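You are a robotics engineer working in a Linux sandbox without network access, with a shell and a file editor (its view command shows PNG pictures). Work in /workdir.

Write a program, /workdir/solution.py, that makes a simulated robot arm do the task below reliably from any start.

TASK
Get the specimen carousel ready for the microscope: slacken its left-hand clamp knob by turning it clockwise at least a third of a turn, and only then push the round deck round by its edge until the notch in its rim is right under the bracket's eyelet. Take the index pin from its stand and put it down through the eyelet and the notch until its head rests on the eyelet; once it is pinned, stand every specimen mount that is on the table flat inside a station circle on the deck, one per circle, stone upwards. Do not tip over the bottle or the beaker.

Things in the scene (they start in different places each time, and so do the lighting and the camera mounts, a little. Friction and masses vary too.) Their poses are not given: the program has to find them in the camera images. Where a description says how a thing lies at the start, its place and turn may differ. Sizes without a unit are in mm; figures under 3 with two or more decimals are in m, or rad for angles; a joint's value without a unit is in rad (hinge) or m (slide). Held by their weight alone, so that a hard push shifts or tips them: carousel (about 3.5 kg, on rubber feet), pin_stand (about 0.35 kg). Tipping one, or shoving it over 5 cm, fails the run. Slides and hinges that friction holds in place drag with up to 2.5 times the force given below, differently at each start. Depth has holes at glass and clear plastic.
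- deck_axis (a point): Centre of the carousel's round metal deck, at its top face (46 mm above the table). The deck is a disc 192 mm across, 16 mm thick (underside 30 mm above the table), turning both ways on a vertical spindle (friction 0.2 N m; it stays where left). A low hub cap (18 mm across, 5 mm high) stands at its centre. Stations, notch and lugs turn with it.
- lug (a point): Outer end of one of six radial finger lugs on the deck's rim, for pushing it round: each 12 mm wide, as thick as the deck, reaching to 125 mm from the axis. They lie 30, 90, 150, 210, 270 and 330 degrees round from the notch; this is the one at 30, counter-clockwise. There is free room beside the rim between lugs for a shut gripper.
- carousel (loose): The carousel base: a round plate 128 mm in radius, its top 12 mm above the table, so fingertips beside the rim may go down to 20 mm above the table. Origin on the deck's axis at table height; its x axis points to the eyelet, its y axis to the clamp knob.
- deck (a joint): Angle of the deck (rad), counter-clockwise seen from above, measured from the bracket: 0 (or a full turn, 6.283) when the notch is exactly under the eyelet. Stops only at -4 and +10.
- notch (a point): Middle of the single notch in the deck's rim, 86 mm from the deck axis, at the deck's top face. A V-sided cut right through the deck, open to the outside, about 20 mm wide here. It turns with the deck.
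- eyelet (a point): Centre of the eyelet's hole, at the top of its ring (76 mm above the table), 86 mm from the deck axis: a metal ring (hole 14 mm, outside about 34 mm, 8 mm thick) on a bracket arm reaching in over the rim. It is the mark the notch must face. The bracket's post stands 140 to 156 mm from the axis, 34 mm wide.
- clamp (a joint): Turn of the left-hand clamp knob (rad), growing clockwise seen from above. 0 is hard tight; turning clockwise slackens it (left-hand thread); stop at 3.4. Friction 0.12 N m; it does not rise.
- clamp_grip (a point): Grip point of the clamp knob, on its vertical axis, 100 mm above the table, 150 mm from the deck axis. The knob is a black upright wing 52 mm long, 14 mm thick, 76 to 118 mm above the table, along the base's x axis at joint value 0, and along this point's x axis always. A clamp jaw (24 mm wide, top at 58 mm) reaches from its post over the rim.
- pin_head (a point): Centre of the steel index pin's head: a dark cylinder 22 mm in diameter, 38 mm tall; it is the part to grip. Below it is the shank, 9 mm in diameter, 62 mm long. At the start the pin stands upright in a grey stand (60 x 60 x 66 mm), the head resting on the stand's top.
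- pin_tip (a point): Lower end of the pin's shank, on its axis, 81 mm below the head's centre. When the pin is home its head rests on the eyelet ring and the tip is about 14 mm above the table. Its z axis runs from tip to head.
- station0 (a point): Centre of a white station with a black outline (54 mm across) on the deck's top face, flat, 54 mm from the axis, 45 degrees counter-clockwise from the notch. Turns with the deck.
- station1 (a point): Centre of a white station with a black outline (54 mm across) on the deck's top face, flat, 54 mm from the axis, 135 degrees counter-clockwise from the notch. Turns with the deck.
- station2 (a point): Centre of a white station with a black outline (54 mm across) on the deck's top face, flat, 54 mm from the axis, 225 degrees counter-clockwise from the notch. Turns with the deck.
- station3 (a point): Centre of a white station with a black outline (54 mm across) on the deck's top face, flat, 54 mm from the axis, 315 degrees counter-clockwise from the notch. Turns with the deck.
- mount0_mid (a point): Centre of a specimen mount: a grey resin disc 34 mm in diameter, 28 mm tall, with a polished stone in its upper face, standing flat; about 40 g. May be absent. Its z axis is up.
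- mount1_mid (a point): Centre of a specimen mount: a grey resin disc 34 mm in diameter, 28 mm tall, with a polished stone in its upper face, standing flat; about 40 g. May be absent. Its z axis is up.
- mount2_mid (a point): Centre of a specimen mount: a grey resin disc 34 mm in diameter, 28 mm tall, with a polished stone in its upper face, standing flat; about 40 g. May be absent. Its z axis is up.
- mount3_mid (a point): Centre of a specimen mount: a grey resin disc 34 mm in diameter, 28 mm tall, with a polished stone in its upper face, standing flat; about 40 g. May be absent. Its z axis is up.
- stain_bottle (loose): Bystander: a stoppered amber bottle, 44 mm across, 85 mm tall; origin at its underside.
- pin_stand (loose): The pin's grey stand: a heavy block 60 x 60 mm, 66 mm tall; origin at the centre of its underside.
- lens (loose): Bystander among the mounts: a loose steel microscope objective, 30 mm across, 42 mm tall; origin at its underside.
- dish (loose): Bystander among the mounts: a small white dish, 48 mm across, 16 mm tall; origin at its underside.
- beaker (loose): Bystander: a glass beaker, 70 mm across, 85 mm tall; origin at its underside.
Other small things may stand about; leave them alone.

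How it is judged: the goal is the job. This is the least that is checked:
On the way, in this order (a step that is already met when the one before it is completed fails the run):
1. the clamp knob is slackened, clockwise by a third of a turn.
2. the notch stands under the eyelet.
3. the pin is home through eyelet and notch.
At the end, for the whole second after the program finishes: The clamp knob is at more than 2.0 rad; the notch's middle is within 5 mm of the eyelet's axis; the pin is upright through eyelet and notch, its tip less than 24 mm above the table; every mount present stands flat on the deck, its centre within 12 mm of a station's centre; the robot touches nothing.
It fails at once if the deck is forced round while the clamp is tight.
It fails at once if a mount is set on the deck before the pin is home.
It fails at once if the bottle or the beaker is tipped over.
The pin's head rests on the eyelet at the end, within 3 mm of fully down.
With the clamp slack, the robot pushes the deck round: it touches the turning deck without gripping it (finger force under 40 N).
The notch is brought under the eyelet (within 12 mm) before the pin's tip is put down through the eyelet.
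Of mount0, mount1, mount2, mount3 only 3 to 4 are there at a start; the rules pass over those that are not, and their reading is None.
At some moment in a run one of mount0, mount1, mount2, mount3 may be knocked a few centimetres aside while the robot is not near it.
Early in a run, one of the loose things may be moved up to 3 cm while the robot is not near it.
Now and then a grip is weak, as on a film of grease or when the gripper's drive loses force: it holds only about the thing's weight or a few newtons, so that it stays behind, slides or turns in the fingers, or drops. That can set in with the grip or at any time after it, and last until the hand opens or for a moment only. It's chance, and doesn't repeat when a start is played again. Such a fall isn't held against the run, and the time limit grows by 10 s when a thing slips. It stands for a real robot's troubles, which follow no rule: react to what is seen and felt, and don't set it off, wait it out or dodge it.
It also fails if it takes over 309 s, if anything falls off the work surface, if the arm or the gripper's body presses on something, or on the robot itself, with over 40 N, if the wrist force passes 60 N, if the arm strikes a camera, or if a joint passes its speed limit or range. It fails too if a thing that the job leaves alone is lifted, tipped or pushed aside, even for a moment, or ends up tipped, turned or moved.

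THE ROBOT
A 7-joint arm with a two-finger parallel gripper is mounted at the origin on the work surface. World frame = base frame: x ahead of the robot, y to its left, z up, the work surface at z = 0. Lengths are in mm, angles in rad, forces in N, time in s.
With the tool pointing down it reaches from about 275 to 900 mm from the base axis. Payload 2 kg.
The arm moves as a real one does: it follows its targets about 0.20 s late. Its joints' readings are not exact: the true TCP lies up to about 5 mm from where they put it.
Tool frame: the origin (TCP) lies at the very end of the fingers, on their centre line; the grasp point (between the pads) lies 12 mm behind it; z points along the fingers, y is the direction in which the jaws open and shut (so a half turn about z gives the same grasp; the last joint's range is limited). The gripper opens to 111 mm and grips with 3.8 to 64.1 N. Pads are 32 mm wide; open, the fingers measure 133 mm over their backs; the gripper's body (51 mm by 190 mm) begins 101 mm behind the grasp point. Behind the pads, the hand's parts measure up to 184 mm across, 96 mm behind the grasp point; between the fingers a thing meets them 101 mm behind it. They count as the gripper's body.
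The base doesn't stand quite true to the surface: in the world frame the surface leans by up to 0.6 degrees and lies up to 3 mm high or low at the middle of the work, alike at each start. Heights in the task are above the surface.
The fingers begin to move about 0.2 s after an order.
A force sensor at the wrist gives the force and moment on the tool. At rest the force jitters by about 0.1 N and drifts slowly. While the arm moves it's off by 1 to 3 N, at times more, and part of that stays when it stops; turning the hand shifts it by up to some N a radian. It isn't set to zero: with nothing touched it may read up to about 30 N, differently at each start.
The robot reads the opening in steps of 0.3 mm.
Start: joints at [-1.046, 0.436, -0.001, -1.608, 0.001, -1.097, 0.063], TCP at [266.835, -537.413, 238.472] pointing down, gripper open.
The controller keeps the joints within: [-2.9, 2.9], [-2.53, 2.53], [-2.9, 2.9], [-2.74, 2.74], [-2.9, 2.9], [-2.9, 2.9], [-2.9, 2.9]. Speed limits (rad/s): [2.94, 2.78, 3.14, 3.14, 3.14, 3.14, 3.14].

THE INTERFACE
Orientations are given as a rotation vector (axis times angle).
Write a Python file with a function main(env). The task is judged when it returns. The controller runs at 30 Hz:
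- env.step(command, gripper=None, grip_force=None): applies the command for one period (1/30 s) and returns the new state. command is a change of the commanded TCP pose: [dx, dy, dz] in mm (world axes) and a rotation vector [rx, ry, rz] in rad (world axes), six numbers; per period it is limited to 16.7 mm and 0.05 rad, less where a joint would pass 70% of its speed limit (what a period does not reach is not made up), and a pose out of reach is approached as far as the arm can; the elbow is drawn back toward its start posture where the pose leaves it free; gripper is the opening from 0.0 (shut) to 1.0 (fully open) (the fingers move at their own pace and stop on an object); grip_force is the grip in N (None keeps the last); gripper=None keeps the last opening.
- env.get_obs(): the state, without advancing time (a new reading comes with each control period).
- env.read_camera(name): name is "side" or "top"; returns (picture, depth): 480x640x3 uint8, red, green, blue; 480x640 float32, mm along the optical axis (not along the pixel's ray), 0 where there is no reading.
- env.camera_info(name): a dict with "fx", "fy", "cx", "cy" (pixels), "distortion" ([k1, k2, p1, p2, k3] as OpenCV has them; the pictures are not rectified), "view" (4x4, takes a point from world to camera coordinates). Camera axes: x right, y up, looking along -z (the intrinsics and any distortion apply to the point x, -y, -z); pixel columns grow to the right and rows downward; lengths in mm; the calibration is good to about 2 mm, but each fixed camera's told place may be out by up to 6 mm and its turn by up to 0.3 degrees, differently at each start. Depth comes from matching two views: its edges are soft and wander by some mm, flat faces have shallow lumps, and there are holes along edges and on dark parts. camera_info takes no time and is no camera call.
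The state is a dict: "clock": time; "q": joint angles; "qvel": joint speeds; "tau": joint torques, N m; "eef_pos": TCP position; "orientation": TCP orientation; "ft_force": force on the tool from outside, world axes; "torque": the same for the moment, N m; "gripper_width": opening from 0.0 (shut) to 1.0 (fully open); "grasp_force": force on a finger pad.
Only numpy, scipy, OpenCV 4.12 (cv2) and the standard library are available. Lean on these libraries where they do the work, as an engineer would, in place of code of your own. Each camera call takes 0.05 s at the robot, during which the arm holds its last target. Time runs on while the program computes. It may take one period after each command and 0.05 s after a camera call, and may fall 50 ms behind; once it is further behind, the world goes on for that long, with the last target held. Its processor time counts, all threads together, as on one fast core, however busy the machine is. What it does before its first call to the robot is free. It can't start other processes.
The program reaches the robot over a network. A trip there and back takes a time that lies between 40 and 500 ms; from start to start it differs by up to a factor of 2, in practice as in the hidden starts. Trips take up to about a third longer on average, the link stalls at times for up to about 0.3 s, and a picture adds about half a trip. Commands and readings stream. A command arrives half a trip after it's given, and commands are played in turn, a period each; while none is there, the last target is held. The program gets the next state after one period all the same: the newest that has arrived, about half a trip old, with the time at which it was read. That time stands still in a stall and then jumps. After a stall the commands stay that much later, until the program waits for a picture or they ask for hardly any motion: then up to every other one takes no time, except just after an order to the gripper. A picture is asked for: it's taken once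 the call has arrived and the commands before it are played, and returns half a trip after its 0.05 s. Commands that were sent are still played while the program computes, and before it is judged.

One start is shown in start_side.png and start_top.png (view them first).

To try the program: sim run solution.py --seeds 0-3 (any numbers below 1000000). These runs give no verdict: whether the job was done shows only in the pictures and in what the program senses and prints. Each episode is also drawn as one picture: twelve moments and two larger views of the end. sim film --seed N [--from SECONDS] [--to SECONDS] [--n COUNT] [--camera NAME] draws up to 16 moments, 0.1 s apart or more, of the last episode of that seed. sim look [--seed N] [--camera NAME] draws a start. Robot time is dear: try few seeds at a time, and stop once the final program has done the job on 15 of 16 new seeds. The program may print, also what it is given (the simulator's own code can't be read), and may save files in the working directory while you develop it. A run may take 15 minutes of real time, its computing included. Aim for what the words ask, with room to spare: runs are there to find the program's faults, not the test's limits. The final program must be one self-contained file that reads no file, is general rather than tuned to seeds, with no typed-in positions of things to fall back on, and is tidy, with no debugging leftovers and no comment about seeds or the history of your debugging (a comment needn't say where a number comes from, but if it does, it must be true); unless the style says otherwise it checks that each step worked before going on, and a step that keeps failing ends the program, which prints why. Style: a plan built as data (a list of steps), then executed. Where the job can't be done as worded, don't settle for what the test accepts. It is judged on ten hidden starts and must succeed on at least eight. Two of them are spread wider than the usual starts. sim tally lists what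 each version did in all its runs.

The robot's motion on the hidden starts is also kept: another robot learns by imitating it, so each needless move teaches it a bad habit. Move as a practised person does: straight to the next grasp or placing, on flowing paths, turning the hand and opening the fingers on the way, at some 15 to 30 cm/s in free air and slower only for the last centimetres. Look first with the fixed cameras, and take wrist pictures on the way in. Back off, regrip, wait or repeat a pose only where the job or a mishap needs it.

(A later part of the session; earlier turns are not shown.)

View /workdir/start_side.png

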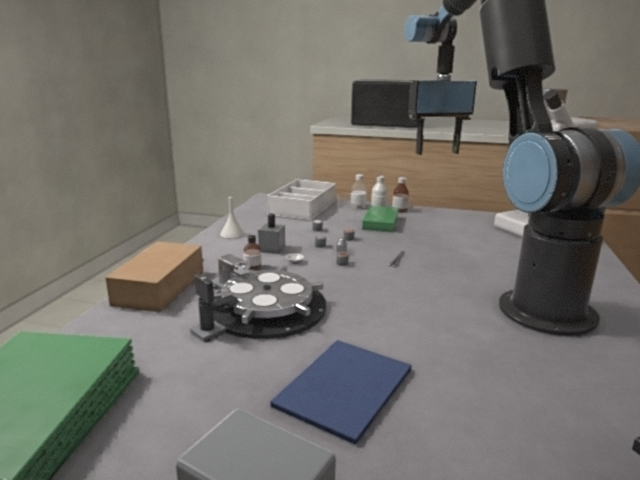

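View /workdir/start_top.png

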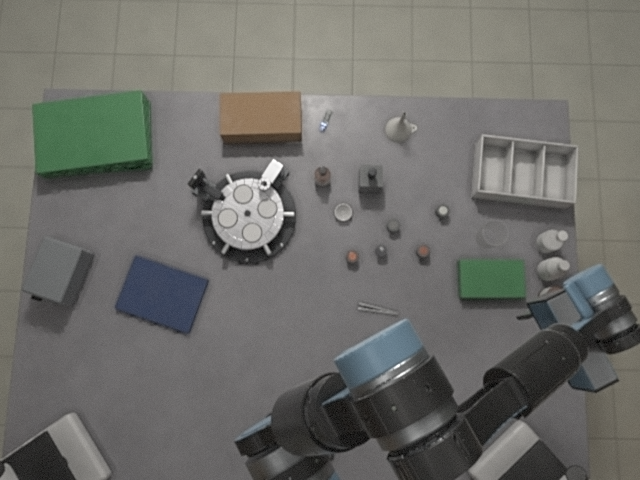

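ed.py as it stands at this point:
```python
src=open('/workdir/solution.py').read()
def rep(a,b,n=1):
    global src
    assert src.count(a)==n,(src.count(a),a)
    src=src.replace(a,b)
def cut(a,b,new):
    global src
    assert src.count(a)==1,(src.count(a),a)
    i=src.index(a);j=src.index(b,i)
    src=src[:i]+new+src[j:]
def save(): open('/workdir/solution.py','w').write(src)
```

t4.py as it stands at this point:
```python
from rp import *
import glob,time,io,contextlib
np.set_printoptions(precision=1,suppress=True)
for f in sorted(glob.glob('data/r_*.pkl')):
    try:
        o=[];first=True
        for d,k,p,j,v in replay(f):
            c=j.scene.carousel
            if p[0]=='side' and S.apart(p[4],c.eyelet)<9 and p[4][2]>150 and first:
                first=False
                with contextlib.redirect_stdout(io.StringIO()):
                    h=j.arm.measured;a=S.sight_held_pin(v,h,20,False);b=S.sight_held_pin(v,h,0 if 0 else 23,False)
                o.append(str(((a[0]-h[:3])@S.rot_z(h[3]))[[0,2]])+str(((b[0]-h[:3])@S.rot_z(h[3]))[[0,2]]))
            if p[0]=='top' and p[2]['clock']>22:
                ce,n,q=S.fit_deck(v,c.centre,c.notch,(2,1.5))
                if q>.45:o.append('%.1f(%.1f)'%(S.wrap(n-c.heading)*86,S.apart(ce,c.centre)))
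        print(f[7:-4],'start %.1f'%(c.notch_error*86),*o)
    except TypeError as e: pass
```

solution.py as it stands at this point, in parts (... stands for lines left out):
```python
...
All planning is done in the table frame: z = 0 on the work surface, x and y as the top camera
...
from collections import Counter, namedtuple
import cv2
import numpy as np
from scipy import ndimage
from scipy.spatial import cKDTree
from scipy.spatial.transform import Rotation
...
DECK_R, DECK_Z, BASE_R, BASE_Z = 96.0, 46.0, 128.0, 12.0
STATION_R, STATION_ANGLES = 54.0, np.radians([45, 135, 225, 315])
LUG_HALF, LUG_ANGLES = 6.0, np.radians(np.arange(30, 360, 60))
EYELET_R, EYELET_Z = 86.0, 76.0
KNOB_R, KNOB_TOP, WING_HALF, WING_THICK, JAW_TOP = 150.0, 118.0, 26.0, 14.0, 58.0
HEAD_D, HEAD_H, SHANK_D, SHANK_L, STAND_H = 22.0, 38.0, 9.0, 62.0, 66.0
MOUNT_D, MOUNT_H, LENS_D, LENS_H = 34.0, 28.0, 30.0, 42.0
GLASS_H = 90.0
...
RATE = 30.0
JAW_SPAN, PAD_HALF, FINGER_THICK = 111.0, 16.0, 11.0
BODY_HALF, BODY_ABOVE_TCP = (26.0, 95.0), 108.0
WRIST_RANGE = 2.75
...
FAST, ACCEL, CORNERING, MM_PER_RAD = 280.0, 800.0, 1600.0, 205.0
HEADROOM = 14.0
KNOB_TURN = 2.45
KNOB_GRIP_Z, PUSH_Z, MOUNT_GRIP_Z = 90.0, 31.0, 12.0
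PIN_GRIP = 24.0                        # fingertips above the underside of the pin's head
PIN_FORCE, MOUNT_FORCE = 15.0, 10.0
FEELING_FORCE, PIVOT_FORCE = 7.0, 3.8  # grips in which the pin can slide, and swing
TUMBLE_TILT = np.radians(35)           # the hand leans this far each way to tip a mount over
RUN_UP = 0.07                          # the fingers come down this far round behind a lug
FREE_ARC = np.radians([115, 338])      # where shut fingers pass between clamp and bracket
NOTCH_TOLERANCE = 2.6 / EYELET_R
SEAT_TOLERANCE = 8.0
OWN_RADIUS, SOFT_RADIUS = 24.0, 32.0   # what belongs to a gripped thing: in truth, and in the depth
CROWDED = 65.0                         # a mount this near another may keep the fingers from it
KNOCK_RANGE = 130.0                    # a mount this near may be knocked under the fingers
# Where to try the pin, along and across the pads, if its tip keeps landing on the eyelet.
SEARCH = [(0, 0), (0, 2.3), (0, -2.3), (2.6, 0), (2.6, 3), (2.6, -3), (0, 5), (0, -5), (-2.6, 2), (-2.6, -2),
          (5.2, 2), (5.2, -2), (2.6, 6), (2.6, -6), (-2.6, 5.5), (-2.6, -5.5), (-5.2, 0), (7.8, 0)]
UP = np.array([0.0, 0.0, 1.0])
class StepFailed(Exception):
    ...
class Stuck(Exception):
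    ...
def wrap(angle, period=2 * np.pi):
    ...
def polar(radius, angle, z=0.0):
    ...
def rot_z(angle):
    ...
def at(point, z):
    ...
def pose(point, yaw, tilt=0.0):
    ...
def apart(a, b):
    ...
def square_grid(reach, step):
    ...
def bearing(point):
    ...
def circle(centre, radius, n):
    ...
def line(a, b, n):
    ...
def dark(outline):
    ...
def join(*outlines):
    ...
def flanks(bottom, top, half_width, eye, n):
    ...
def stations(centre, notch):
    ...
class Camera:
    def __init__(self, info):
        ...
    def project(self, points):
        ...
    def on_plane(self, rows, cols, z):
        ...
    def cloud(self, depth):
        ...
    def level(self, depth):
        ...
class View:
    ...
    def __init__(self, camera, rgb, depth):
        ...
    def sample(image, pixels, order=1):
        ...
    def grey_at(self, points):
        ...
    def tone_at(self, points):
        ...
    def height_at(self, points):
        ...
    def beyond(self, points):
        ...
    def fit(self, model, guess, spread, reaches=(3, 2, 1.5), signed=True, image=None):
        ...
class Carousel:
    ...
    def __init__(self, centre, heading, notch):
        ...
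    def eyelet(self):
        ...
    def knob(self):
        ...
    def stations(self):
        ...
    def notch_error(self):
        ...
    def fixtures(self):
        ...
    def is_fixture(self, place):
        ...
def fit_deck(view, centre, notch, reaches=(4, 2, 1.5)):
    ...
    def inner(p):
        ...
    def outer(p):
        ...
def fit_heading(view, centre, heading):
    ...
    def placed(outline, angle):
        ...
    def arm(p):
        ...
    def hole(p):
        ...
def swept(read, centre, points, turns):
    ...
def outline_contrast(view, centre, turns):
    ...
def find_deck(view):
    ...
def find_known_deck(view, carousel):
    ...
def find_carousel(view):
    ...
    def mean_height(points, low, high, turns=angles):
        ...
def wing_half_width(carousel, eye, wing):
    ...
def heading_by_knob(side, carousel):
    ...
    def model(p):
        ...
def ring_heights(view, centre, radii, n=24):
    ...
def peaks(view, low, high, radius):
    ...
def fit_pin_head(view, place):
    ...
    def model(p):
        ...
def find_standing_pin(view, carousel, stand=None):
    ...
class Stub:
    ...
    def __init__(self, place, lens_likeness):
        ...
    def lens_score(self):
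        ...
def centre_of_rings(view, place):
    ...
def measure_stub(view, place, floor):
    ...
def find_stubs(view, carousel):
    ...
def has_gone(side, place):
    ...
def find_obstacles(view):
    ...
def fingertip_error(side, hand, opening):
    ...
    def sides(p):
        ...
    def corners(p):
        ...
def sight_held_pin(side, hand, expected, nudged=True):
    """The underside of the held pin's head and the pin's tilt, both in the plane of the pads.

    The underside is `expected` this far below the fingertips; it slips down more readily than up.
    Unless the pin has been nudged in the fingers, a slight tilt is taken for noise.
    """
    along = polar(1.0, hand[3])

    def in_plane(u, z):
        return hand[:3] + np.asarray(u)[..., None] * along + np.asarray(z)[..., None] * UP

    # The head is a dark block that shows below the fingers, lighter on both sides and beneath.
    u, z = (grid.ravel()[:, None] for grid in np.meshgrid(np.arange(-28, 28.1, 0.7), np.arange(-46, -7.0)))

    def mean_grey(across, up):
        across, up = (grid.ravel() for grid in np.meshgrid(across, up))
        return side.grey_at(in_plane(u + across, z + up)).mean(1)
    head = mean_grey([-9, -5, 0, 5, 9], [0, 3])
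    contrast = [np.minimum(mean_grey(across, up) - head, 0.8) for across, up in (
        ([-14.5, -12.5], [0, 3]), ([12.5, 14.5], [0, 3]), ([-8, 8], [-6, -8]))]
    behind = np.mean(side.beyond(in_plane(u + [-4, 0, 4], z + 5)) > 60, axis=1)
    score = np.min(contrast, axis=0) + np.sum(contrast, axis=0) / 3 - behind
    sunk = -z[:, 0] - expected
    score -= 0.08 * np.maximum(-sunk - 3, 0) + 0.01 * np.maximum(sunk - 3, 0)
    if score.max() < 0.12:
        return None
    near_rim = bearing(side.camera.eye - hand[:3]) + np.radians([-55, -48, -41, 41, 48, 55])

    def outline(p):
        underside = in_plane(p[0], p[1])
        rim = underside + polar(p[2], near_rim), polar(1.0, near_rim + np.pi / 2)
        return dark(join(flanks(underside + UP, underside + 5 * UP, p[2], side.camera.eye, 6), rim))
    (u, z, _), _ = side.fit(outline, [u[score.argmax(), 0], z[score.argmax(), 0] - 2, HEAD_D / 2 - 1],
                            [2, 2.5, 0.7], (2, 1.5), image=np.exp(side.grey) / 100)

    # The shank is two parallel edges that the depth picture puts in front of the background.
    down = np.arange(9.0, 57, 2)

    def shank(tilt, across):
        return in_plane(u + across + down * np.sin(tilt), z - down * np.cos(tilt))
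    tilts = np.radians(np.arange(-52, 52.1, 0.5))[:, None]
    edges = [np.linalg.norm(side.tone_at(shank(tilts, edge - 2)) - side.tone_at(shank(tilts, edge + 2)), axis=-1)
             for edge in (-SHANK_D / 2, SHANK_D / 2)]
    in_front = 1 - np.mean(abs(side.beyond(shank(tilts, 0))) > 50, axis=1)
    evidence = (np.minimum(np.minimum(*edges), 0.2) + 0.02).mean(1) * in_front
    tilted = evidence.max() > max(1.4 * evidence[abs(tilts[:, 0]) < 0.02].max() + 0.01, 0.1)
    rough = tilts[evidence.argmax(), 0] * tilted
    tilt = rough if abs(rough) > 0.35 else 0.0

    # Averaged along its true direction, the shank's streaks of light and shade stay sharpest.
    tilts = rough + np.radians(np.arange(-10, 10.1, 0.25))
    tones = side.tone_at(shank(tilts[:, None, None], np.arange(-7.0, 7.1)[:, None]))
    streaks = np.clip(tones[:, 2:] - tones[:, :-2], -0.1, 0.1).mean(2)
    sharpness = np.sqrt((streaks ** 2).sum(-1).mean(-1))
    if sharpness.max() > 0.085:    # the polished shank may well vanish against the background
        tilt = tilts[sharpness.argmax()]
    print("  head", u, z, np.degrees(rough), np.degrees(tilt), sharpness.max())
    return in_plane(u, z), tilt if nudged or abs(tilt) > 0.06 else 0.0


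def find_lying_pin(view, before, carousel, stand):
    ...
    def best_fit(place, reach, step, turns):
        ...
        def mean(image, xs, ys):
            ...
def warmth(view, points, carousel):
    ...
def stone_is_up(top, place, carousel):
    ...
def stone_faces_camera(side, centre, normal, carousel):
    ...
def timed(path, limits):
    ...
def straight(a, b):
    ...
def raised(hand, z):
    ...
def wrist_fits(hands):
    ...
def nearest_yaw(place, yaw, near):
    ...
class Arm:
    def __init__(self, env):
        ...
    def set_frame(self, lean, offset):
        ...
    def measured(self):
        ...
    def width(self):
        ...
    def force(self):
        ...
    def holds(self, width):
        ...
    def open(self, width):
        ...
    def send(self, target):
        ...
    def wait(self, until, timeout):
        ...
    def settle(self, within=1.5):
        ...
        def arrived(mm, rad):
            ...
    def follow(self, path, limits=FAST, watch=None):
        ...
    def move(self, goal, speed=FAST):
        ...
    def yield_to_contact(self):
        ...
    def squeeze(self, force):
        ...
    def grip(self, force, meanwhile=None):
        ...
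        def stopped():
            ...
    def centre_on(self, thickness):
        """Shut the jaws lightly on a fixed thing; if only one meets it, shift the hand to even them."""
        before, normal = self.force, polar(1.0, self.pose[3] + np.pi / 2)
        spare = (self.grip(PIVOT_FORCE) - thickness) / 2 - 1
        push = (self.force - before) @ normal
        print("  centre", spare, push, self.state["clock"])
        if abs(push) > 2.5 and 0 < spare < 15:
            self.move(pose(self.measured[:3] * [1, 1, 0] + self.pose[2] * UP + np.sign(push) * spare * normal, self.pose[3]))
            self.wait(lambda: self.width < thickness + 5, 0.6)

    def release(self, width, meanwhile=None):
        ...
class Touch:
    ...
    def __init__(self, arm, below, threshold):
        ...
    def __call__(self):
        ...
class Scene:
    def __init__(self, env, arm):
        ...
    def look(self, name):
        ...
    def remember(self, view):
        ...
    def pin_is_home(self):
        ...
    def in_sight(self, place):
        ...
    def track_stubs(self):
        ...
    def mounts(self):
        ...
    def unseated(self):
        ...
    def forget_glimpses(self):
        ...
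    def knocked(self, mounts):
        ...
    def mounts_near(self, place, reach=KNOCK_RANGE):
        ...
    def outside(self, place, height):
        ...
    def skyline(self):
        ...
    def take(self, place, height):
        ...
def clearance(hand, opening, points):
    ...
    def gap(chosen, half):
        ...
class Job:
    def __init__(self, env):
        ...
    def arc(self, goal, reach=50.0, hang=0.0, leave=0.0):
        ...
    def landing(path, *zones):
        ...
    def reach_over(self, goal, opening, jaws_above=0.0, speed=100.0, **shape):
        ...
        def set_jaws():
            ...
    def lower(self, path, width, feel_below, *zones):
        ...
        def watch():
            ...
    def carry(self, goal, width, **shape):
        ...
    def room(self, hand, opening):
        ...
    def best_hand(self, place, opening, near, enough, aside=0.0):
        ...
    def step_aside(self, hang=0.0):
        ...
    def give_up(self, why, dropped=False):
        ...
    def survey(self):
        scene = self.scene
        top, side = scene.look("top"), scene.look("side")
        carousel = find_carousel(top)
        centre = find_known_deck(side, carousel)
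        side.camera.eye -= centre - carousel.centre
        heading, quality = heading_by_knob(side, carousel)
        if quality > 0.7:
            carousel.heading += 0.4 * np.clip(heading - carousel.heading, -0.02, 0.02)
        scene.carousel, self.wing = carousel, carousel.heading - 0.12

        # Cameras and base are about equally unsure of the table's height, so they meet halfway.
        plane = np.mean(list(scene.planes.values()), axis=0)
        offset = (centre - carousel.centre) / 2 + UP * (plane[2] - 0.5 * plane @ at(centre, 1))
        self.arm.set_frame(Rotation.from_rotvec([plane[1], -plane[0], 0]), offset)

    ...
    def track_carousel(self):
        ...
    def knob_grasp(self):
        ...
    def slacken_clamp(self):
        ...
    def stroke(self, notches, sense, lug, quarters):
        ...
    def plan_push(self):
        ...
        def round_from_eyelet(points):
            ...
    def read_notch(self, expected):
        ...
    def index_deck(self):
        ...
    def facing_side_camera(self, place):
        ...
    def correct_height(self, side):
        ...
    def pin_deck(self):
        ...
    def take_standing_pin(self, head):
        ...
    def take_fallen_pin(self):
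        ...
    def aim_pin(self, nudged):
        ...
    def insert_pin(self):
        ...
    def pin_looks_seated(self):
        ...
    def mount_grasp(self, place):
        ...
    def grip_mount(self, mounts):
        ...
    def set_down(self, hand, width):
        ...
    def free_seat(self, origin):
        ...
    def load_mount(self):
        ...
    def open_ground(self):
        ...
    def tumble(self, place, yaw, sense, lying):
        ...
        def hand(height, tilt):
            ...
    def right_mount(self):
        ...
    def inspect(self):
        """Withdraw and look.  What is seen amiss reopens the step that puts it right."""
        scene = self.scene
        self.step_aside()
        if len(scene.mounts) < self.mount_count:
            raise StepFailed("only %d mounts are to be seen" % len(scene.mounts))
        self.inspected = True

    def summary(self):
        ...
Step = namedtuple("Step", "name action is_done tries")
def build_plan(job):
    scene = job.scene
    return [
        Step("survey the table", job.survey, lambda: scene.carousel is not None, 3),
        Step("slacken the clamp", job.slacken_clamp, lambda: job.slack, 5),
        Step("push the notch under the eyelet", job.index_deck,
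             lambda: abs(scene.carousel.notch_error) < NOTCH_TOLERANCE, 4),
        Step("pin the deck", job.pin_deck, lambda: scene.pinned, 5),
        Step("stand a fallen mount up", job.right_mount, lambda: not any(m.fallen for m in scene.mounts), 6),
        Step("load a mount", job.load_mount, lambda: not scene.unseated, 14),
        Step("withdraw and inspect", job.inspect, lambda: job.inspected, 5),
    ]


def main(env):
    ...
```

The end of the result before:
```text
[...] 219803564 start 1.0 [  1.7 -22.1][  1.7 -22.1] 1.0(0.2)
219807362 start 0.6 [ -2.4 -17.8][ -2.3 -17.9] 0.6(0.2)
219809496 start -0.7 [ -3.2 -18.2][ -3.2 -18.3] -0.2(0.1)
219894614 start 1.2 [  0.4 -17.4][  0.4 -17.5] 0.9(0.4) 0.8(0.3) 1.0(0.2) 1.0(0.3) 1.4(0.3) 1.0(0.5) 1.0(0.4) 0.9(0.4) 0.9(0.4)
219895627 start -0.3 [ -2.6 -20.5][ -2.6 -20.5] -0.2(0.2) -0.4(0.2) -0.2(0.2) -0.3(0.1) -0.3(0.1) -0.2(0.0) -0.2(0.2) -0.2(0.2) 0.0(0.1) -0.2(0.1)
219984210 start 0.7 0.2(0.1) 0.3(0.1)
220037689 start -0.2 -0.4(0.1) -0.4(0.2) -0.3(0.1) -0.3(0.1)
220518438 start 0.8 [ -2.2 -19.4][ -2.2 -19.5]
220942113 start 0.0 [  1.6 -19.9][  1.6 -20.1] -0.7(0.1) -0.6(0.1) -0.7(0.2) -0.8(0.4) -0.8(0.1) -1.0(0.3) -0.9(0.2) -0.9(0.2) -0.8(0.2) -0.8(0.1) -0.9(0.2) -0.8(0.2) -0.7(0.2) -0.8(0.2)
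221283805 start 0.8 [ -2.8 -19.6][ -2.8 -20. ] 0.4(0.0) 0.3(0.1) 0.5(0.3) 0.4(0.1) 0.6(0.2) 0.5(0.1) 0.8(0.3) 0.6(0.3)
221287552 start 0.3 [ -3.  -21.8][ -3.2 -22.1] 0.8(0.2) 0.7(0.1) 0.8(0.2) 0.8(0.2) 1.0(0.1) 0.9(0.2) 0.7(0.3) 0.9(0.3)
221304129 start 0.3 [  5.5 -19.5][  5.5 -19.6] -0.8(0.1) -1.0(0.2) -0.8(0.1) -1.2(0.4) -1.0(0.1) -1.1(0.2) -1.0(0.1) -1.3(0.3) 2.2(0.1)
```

```bash
cd /workdir && cat > p.py <<'E'
from ed import *
import ed,re
rep("    score -= 0.08 * np.maximum(-sunk - 3, 0) + 0.01 * np.maximum(sunk - 3, 0)\n",
    "    score -= 0.06 * np.maximum(-sunk - 3, 0) + 0.01 * (np.maximum(sunk - 3, 0) + np.maximum(abs(u[:, 0]) - 6, 0))\n")
rep('''            self.move(pose(self.measured[:3] * [1, 1, 0] + self.pose[2] * UP + np.sign(push) * spare * normal, self.pose[3]))
''','''            self.move(pose(at(self.measured, self.pose[2]) + np.sign(push) * spare * normal, self.pose[3]))
''')
rep('''        scene = self.scene
        self.step_aside()
''','''        scene = self.scene
        _, notch, quality = fit_deck(self.step_aside(), scene.carousel.centre, scene.carousel.notch)
        if quality > 0.45:
            scene.carousel.notch = notch
''')
rep('''lambda: abs(scene.carousel.notch_error) < NOTCH_TOLERANCE, 4)''','''lambda: abs(scene.carousel.notch_error) < (NOTCH_DRIFT if scene.pinned else NOTCH_TOLERANCE), 4)''')
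rep("NOTCH_TOLERANCE = 2.6 / EYELET_R\n","NOTCH_TOLERANCE, NOTCH_DRIFT = 2.6 / EYELET_R, 3.8 / EYELET_R    # when pushed, and once pinned\n")
save()
open('sol_dbg.py','w').write(ed.src)
ed.src=re.sub(r'(?m)^ *print\("  .*\n','',ed.src)
save()
E
python p.py; python t4.py | awk '{print $1,$4,$5,$6,$7}' | tr '\n' '|' | cut -c1-1500; awk 'length>120{print FNR": "length}' solution.py; grep -n "print(" solution.py
for s in 110-111 112-113 114-115 116-117; do sim run solution.py --seeds $s > f$s.txt 2>&1 & done; wait; cat f11[0-7]-*.txt | grep -v "drawn\|printed:\|^2 run"
```

```text
216364680 [ 4.2 -16.1][ 4.2|216369253 [ -1.5 -16.3][ -1.5|216371465 [ -1.5 -21.6][ -1.5|216596100 [ -1.6 -17.8][ -1.6|216936705 [ -2.9 -18.3][ -2.9|216978740 1.0(0.2) 1.0(0.2) 1.0(0.2) 1.0(0.2)|217012486 -0.4(0.1) -0.6(0.2) -0.6(0.2) -0.5(0.2)|217650214 -0.5(0.1) -0.5(0.1) [-27.9 -22.7][-27.9|217729378 [ -2.6 -18.6][ -2.6|218288431 [ -2.6 -19.2][ -2.5|218594583 [ -1.6 -14.7][ -1.6|218618961 [ -1.6 -15.8][ -1.6|218636035 [ -2.9 -18.2][ -2.9|218645192 [ -0.8 -15.9][ -0.8|218730179 [ 0.2 -19.8][ 0.2|218750153 [ 2.6 -17.6][ 2.6|219167740 [ 3.8 -17.1][ 3.8|219170978 [ 2.2 -16.7][ 2.2|219194194 [ -1.7 -17. ][|219324095 [ -2.6 -16. ][|219548918 0.7(0.0) [ 0.7 -19.6][|219803564 [ 1.7 -22.1][ 1.7|219807362 [ -2.4 -17.8][ -2.3|219809496 [ -3.2 -18.2][ -3.2|219894614 [ 0.4 -17.4][ 0.4|219895627 [ -2.6 -20.5][ -2.6|219984210 0.2(0.1) 0.3(0.1)  |220037689 -0.4(0.1) -0.4(0.2) -0.3(0.1) -0.3(0.1)|220518438 [ -2.2 -19.4][ -2.2|220942113 [ 1.6 -19.9][ 1.6|221283805 [ -2.8 -19.6][ -2.8|221287552 [ -3. -21.7][ -3.2|221304129 [ 5.5 -19.5][ 5.5|
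1603:            print("Stopped: could not %s: %s." % (step.name, trouble))
1614:        print("%5.1f s  %s: %s" % (job.arm.state["clock"], step.name, outcome))
1615:    print("The carousel is ready: %s." % job.summary())
seed 110: ran (55.13 s, 0.81 s of it while the program computed)
  peaks (forces smoothed over 0.04 s; joint_speed as a share of its limit): {'wrist_N': 28.83, 'joint_speed': 0.49}
      0.5 s  survey the table: done
      9.7 s  slacken the clamp: done
     14.7 s  push the notch under the eyelet: done
     24.3 s  pin the deck: done
     31.4 s  load a mount: done
     39.4 s  load a mount: done
     50.7 s  load a mount: done
     52.4 s  withdraw and inspect: only 2 mounts are to be seen
     52.7 s  withdraw and inspect: only 2 mounts are to be seen
     53.0 s  withdraw and inspect: only 2 mounts are to be seen
     53.4 s  withdraw and inspect: only 2 mounts are to be seen
     53.7 s  withdraw and inspect: only 2 mounts are to be seen
    Stopped: could not withdraw and inspect: only 2 mounts are to be seen.
seed 111: ran (57.98 s, 0.68 s of it while the program computed)
  peaks (forces smoothed over 0.04 s; joint_speed as a share of its limit): {'wrist_N': 31.21, 'joint_speed': 0.44}
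      0.6 s  survey the table: done
      9.2 s  slacken the clamp: done
     14.8 s  push the notch under the eyelet: done
     24.1 s  pin the deck: done
     30.5 s  load a mount: done
     38.9 s  load a mount: done
     47.5 s  load a mount: done
     49.6 s  withdraw and inspect: done
     54.7 s  load a mount: done
     56.6 s  withdraw and inspect: done
    The carousel is ready: knob turned 2.38 rad, notch 0.2 mm off the eyelet, pin home, 3 mounts within 6.9 mm of centre.
seed 112: ran (59.94 s, 0.43 s of it while the program computed)
  peaks (forces smoothed over 0.04 s; joint_speed as a share of its limit): {'wrist_N': 24.75, 'joint_speed': 0.45}
      0.5 s  survey the table: done
      9.6 s  slacken the clamp: done
     14.4 s  push the notch under the eyelet: done
     24.2 s  pin the deck: done
     30.9 s  load a mount: done
     38.8 s  load a mount: done
     47.3 s  load a mount: it slipped out of the fingers
     56.4 s  load a mount: done
     58.5 s  withdraw and inspect: done
    The carousel is ready: knob turned 2.42 rad, notch 0.8 mm off the eyelet, pin home, 3 mounts within 2.8 mm of centre.
seed 113: ran (52.53 s, 0.43 s of it while the program computed)
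  peaks (forces smoothed over 0.04 s; joint_speed as a share of its limit): {'wrist_N': 28.95, 'joint_speed': 0.39}
      0.6 s  survey the table: done
      9.1 s  slacken the clamp: done
     14.9 s  push the notch under the eyelet: done
     25.1 s  pin the deck: done
     32.6 s  load a mount: done
     40.4 s  load a mount: done
     48.9 s  load a mount: done
     51.2 s  withdraw and inspect: done
    The carousel is ready: knob turned 2.42 rad, notch 1.0 mm off the eyelet, pin home, 3 mounts within 2.4 mm of centre.
seed 114: ran (51.0 s, 0.57 s of it while the program computed)
  peaks (forces smoothed over 0.04 s; joint_speed as a share of its limit): {'wrist_N': 26.53, 'joint_speed': 0.41}
      0.6 s  survey the table: done
      9.5 s  slacken the clamp: done
     15.1 s  push the notch under the eyelet: done
     23.9 s  pin the deck: done
     31.3 s  load a mount: done
     39.6 s  load a mount: done
     47.5 s  load a mount: done
     49.6 s  withdraw and inspect: done
    The carousel is ready: knob turned 2.42 rad, notch 0.4 mm off the eyelet, pin home, 3 mounts within 1.8 mm of centre.
seed 115: ran (63.1 s, 0.64 s of it while the program computed)
  peaks (forces smoothed over 0.04 s; joint_speed as a share of its limit): {'wrist_N': 31.23, 'joint_speed': 0.4}
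      0.4 s  survey the table: done
      9.3 s  slacken the clamp: done
     13.2 s  push the notch under the eyelet: done
     22.2 s  pin the deck: done
     28.5 s  load a mount: done
     35.0 s  load a mount: done
     42.4 s  load a mount: done
     49.4 s  load a mount: done
     55.3 s  load a mount: it slipped out of the fingers
     60.1 s  load a mount: done
     61.7 s  withdraw and inspect: done
    The carousel is ready: knob turned 2.40 rad, notch 1.4 mm off the eyelet, pin home, 4 mounts within 1.4 mm of centre.
seed 116: ran (57.37 s, 0.48 s of it while the program computed)
  peaks (forces smoothed over 0.04 s; joint_speed as a share of its limit): {'wrist_N': 26.23, 'joint_speed': 0.39}
      0.4 s  survey the table: done
      9.4 s  slacken the clamp: done
     15.1 s  push the notch under the eyelet: done
     24.9 s  pin the deck: done
     32.2 s  load a mount: done
     40.2 s  load a mount: done
     49.2 s  load a mount: done
     54.1 s  load a mount: done
     56.0 s  withdraw and inspect: done
    The carousel is ready: knob turned 2.42 rad, notch 0.9 mm off the eyelet, pin home, 3 mounts within 3.9 mm of centre.
seed 117: ran (58.03 s, 0.34 s of it while the program computed)
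  peaks (forces smoothed over 0.04 s; joint_speed as a share of its limit): {'wrist_N': 22.63, 'joint_speed': 0.39}
      0.6 s  survey the table: done
      9.3 s  slacken the clamp: done
     15.3 s  push the notch under the eyelet: done
     25.2 s  pin the deck: done
     32.3 s  load a mount: done
     39.9 s  load a mount: done
     48.2 s  load a mount: done
     54.8 s  load a mount: done
     56.6 s  withdraw and inspect: done
    The carousel is ready: knob turned 2.42 rad, notch 0.6 mm off the eyelet, pin home, 3 mounts within 2.0 mm of centre.
```

```bash
cd /workdir && ls -t pics/film_*_11[0-7].png; python - <<'E'
import cv2,glob,numpy as np
ims=[]
for s in range(110,118):
    im=cv2.imread(sorted(glob.glob('/workdir/pics/film_*_%d.png'%s))[-1])[675:1125,:600]
    im=cv2.resize(im[100:340,130:500],None,fx=1.3,fy=1.3,interpolation=cv2.INTER_CUBIC);cv2.putText(im,str(s),(5,20),0,.7,(0,255,255),2);ims.append(im)
cv2.imwrite('/workdir/pics/a.png',np.vstack([np.hstack(ims[:4]),np.hstack(ims[4:])]))
E
sim film --seed 110 --from 38 --to 54 --n 16 --camera side
```

View /workdir/pics/a.png

```text
pics/film_69_115.png
pics/film_69_114.png
pics/film_68_113.png
pics/film_68_112.png
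pics/film_67_117.png
pics/film_67_116.png
pics/film_71_111.png
pics/film_71_110.png
picture: /workdir/pics/part_7_110.png
```

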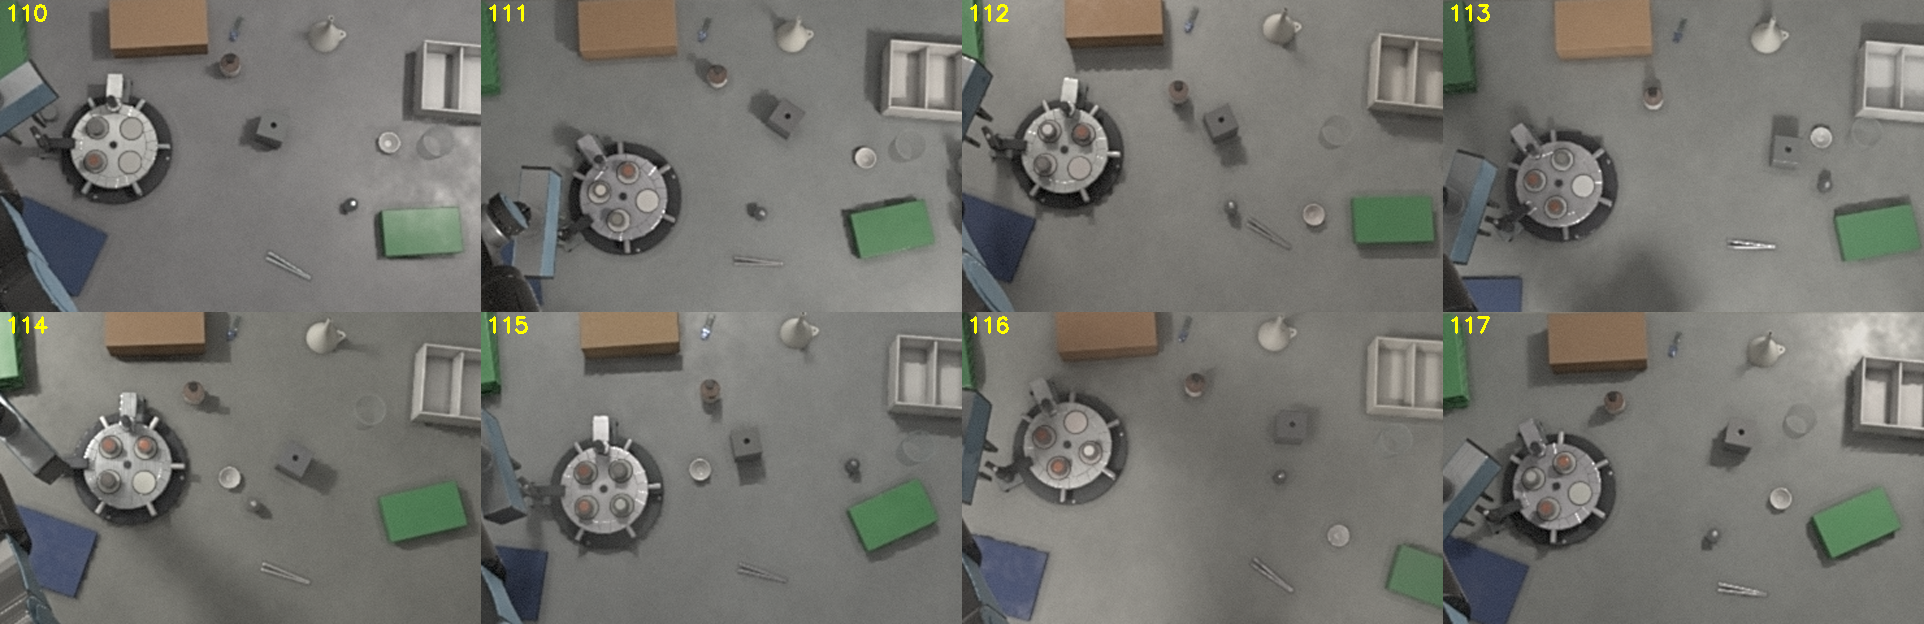

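View /workdir/pics/part_7_110.png

View /workdir/pics/film_71_110.png

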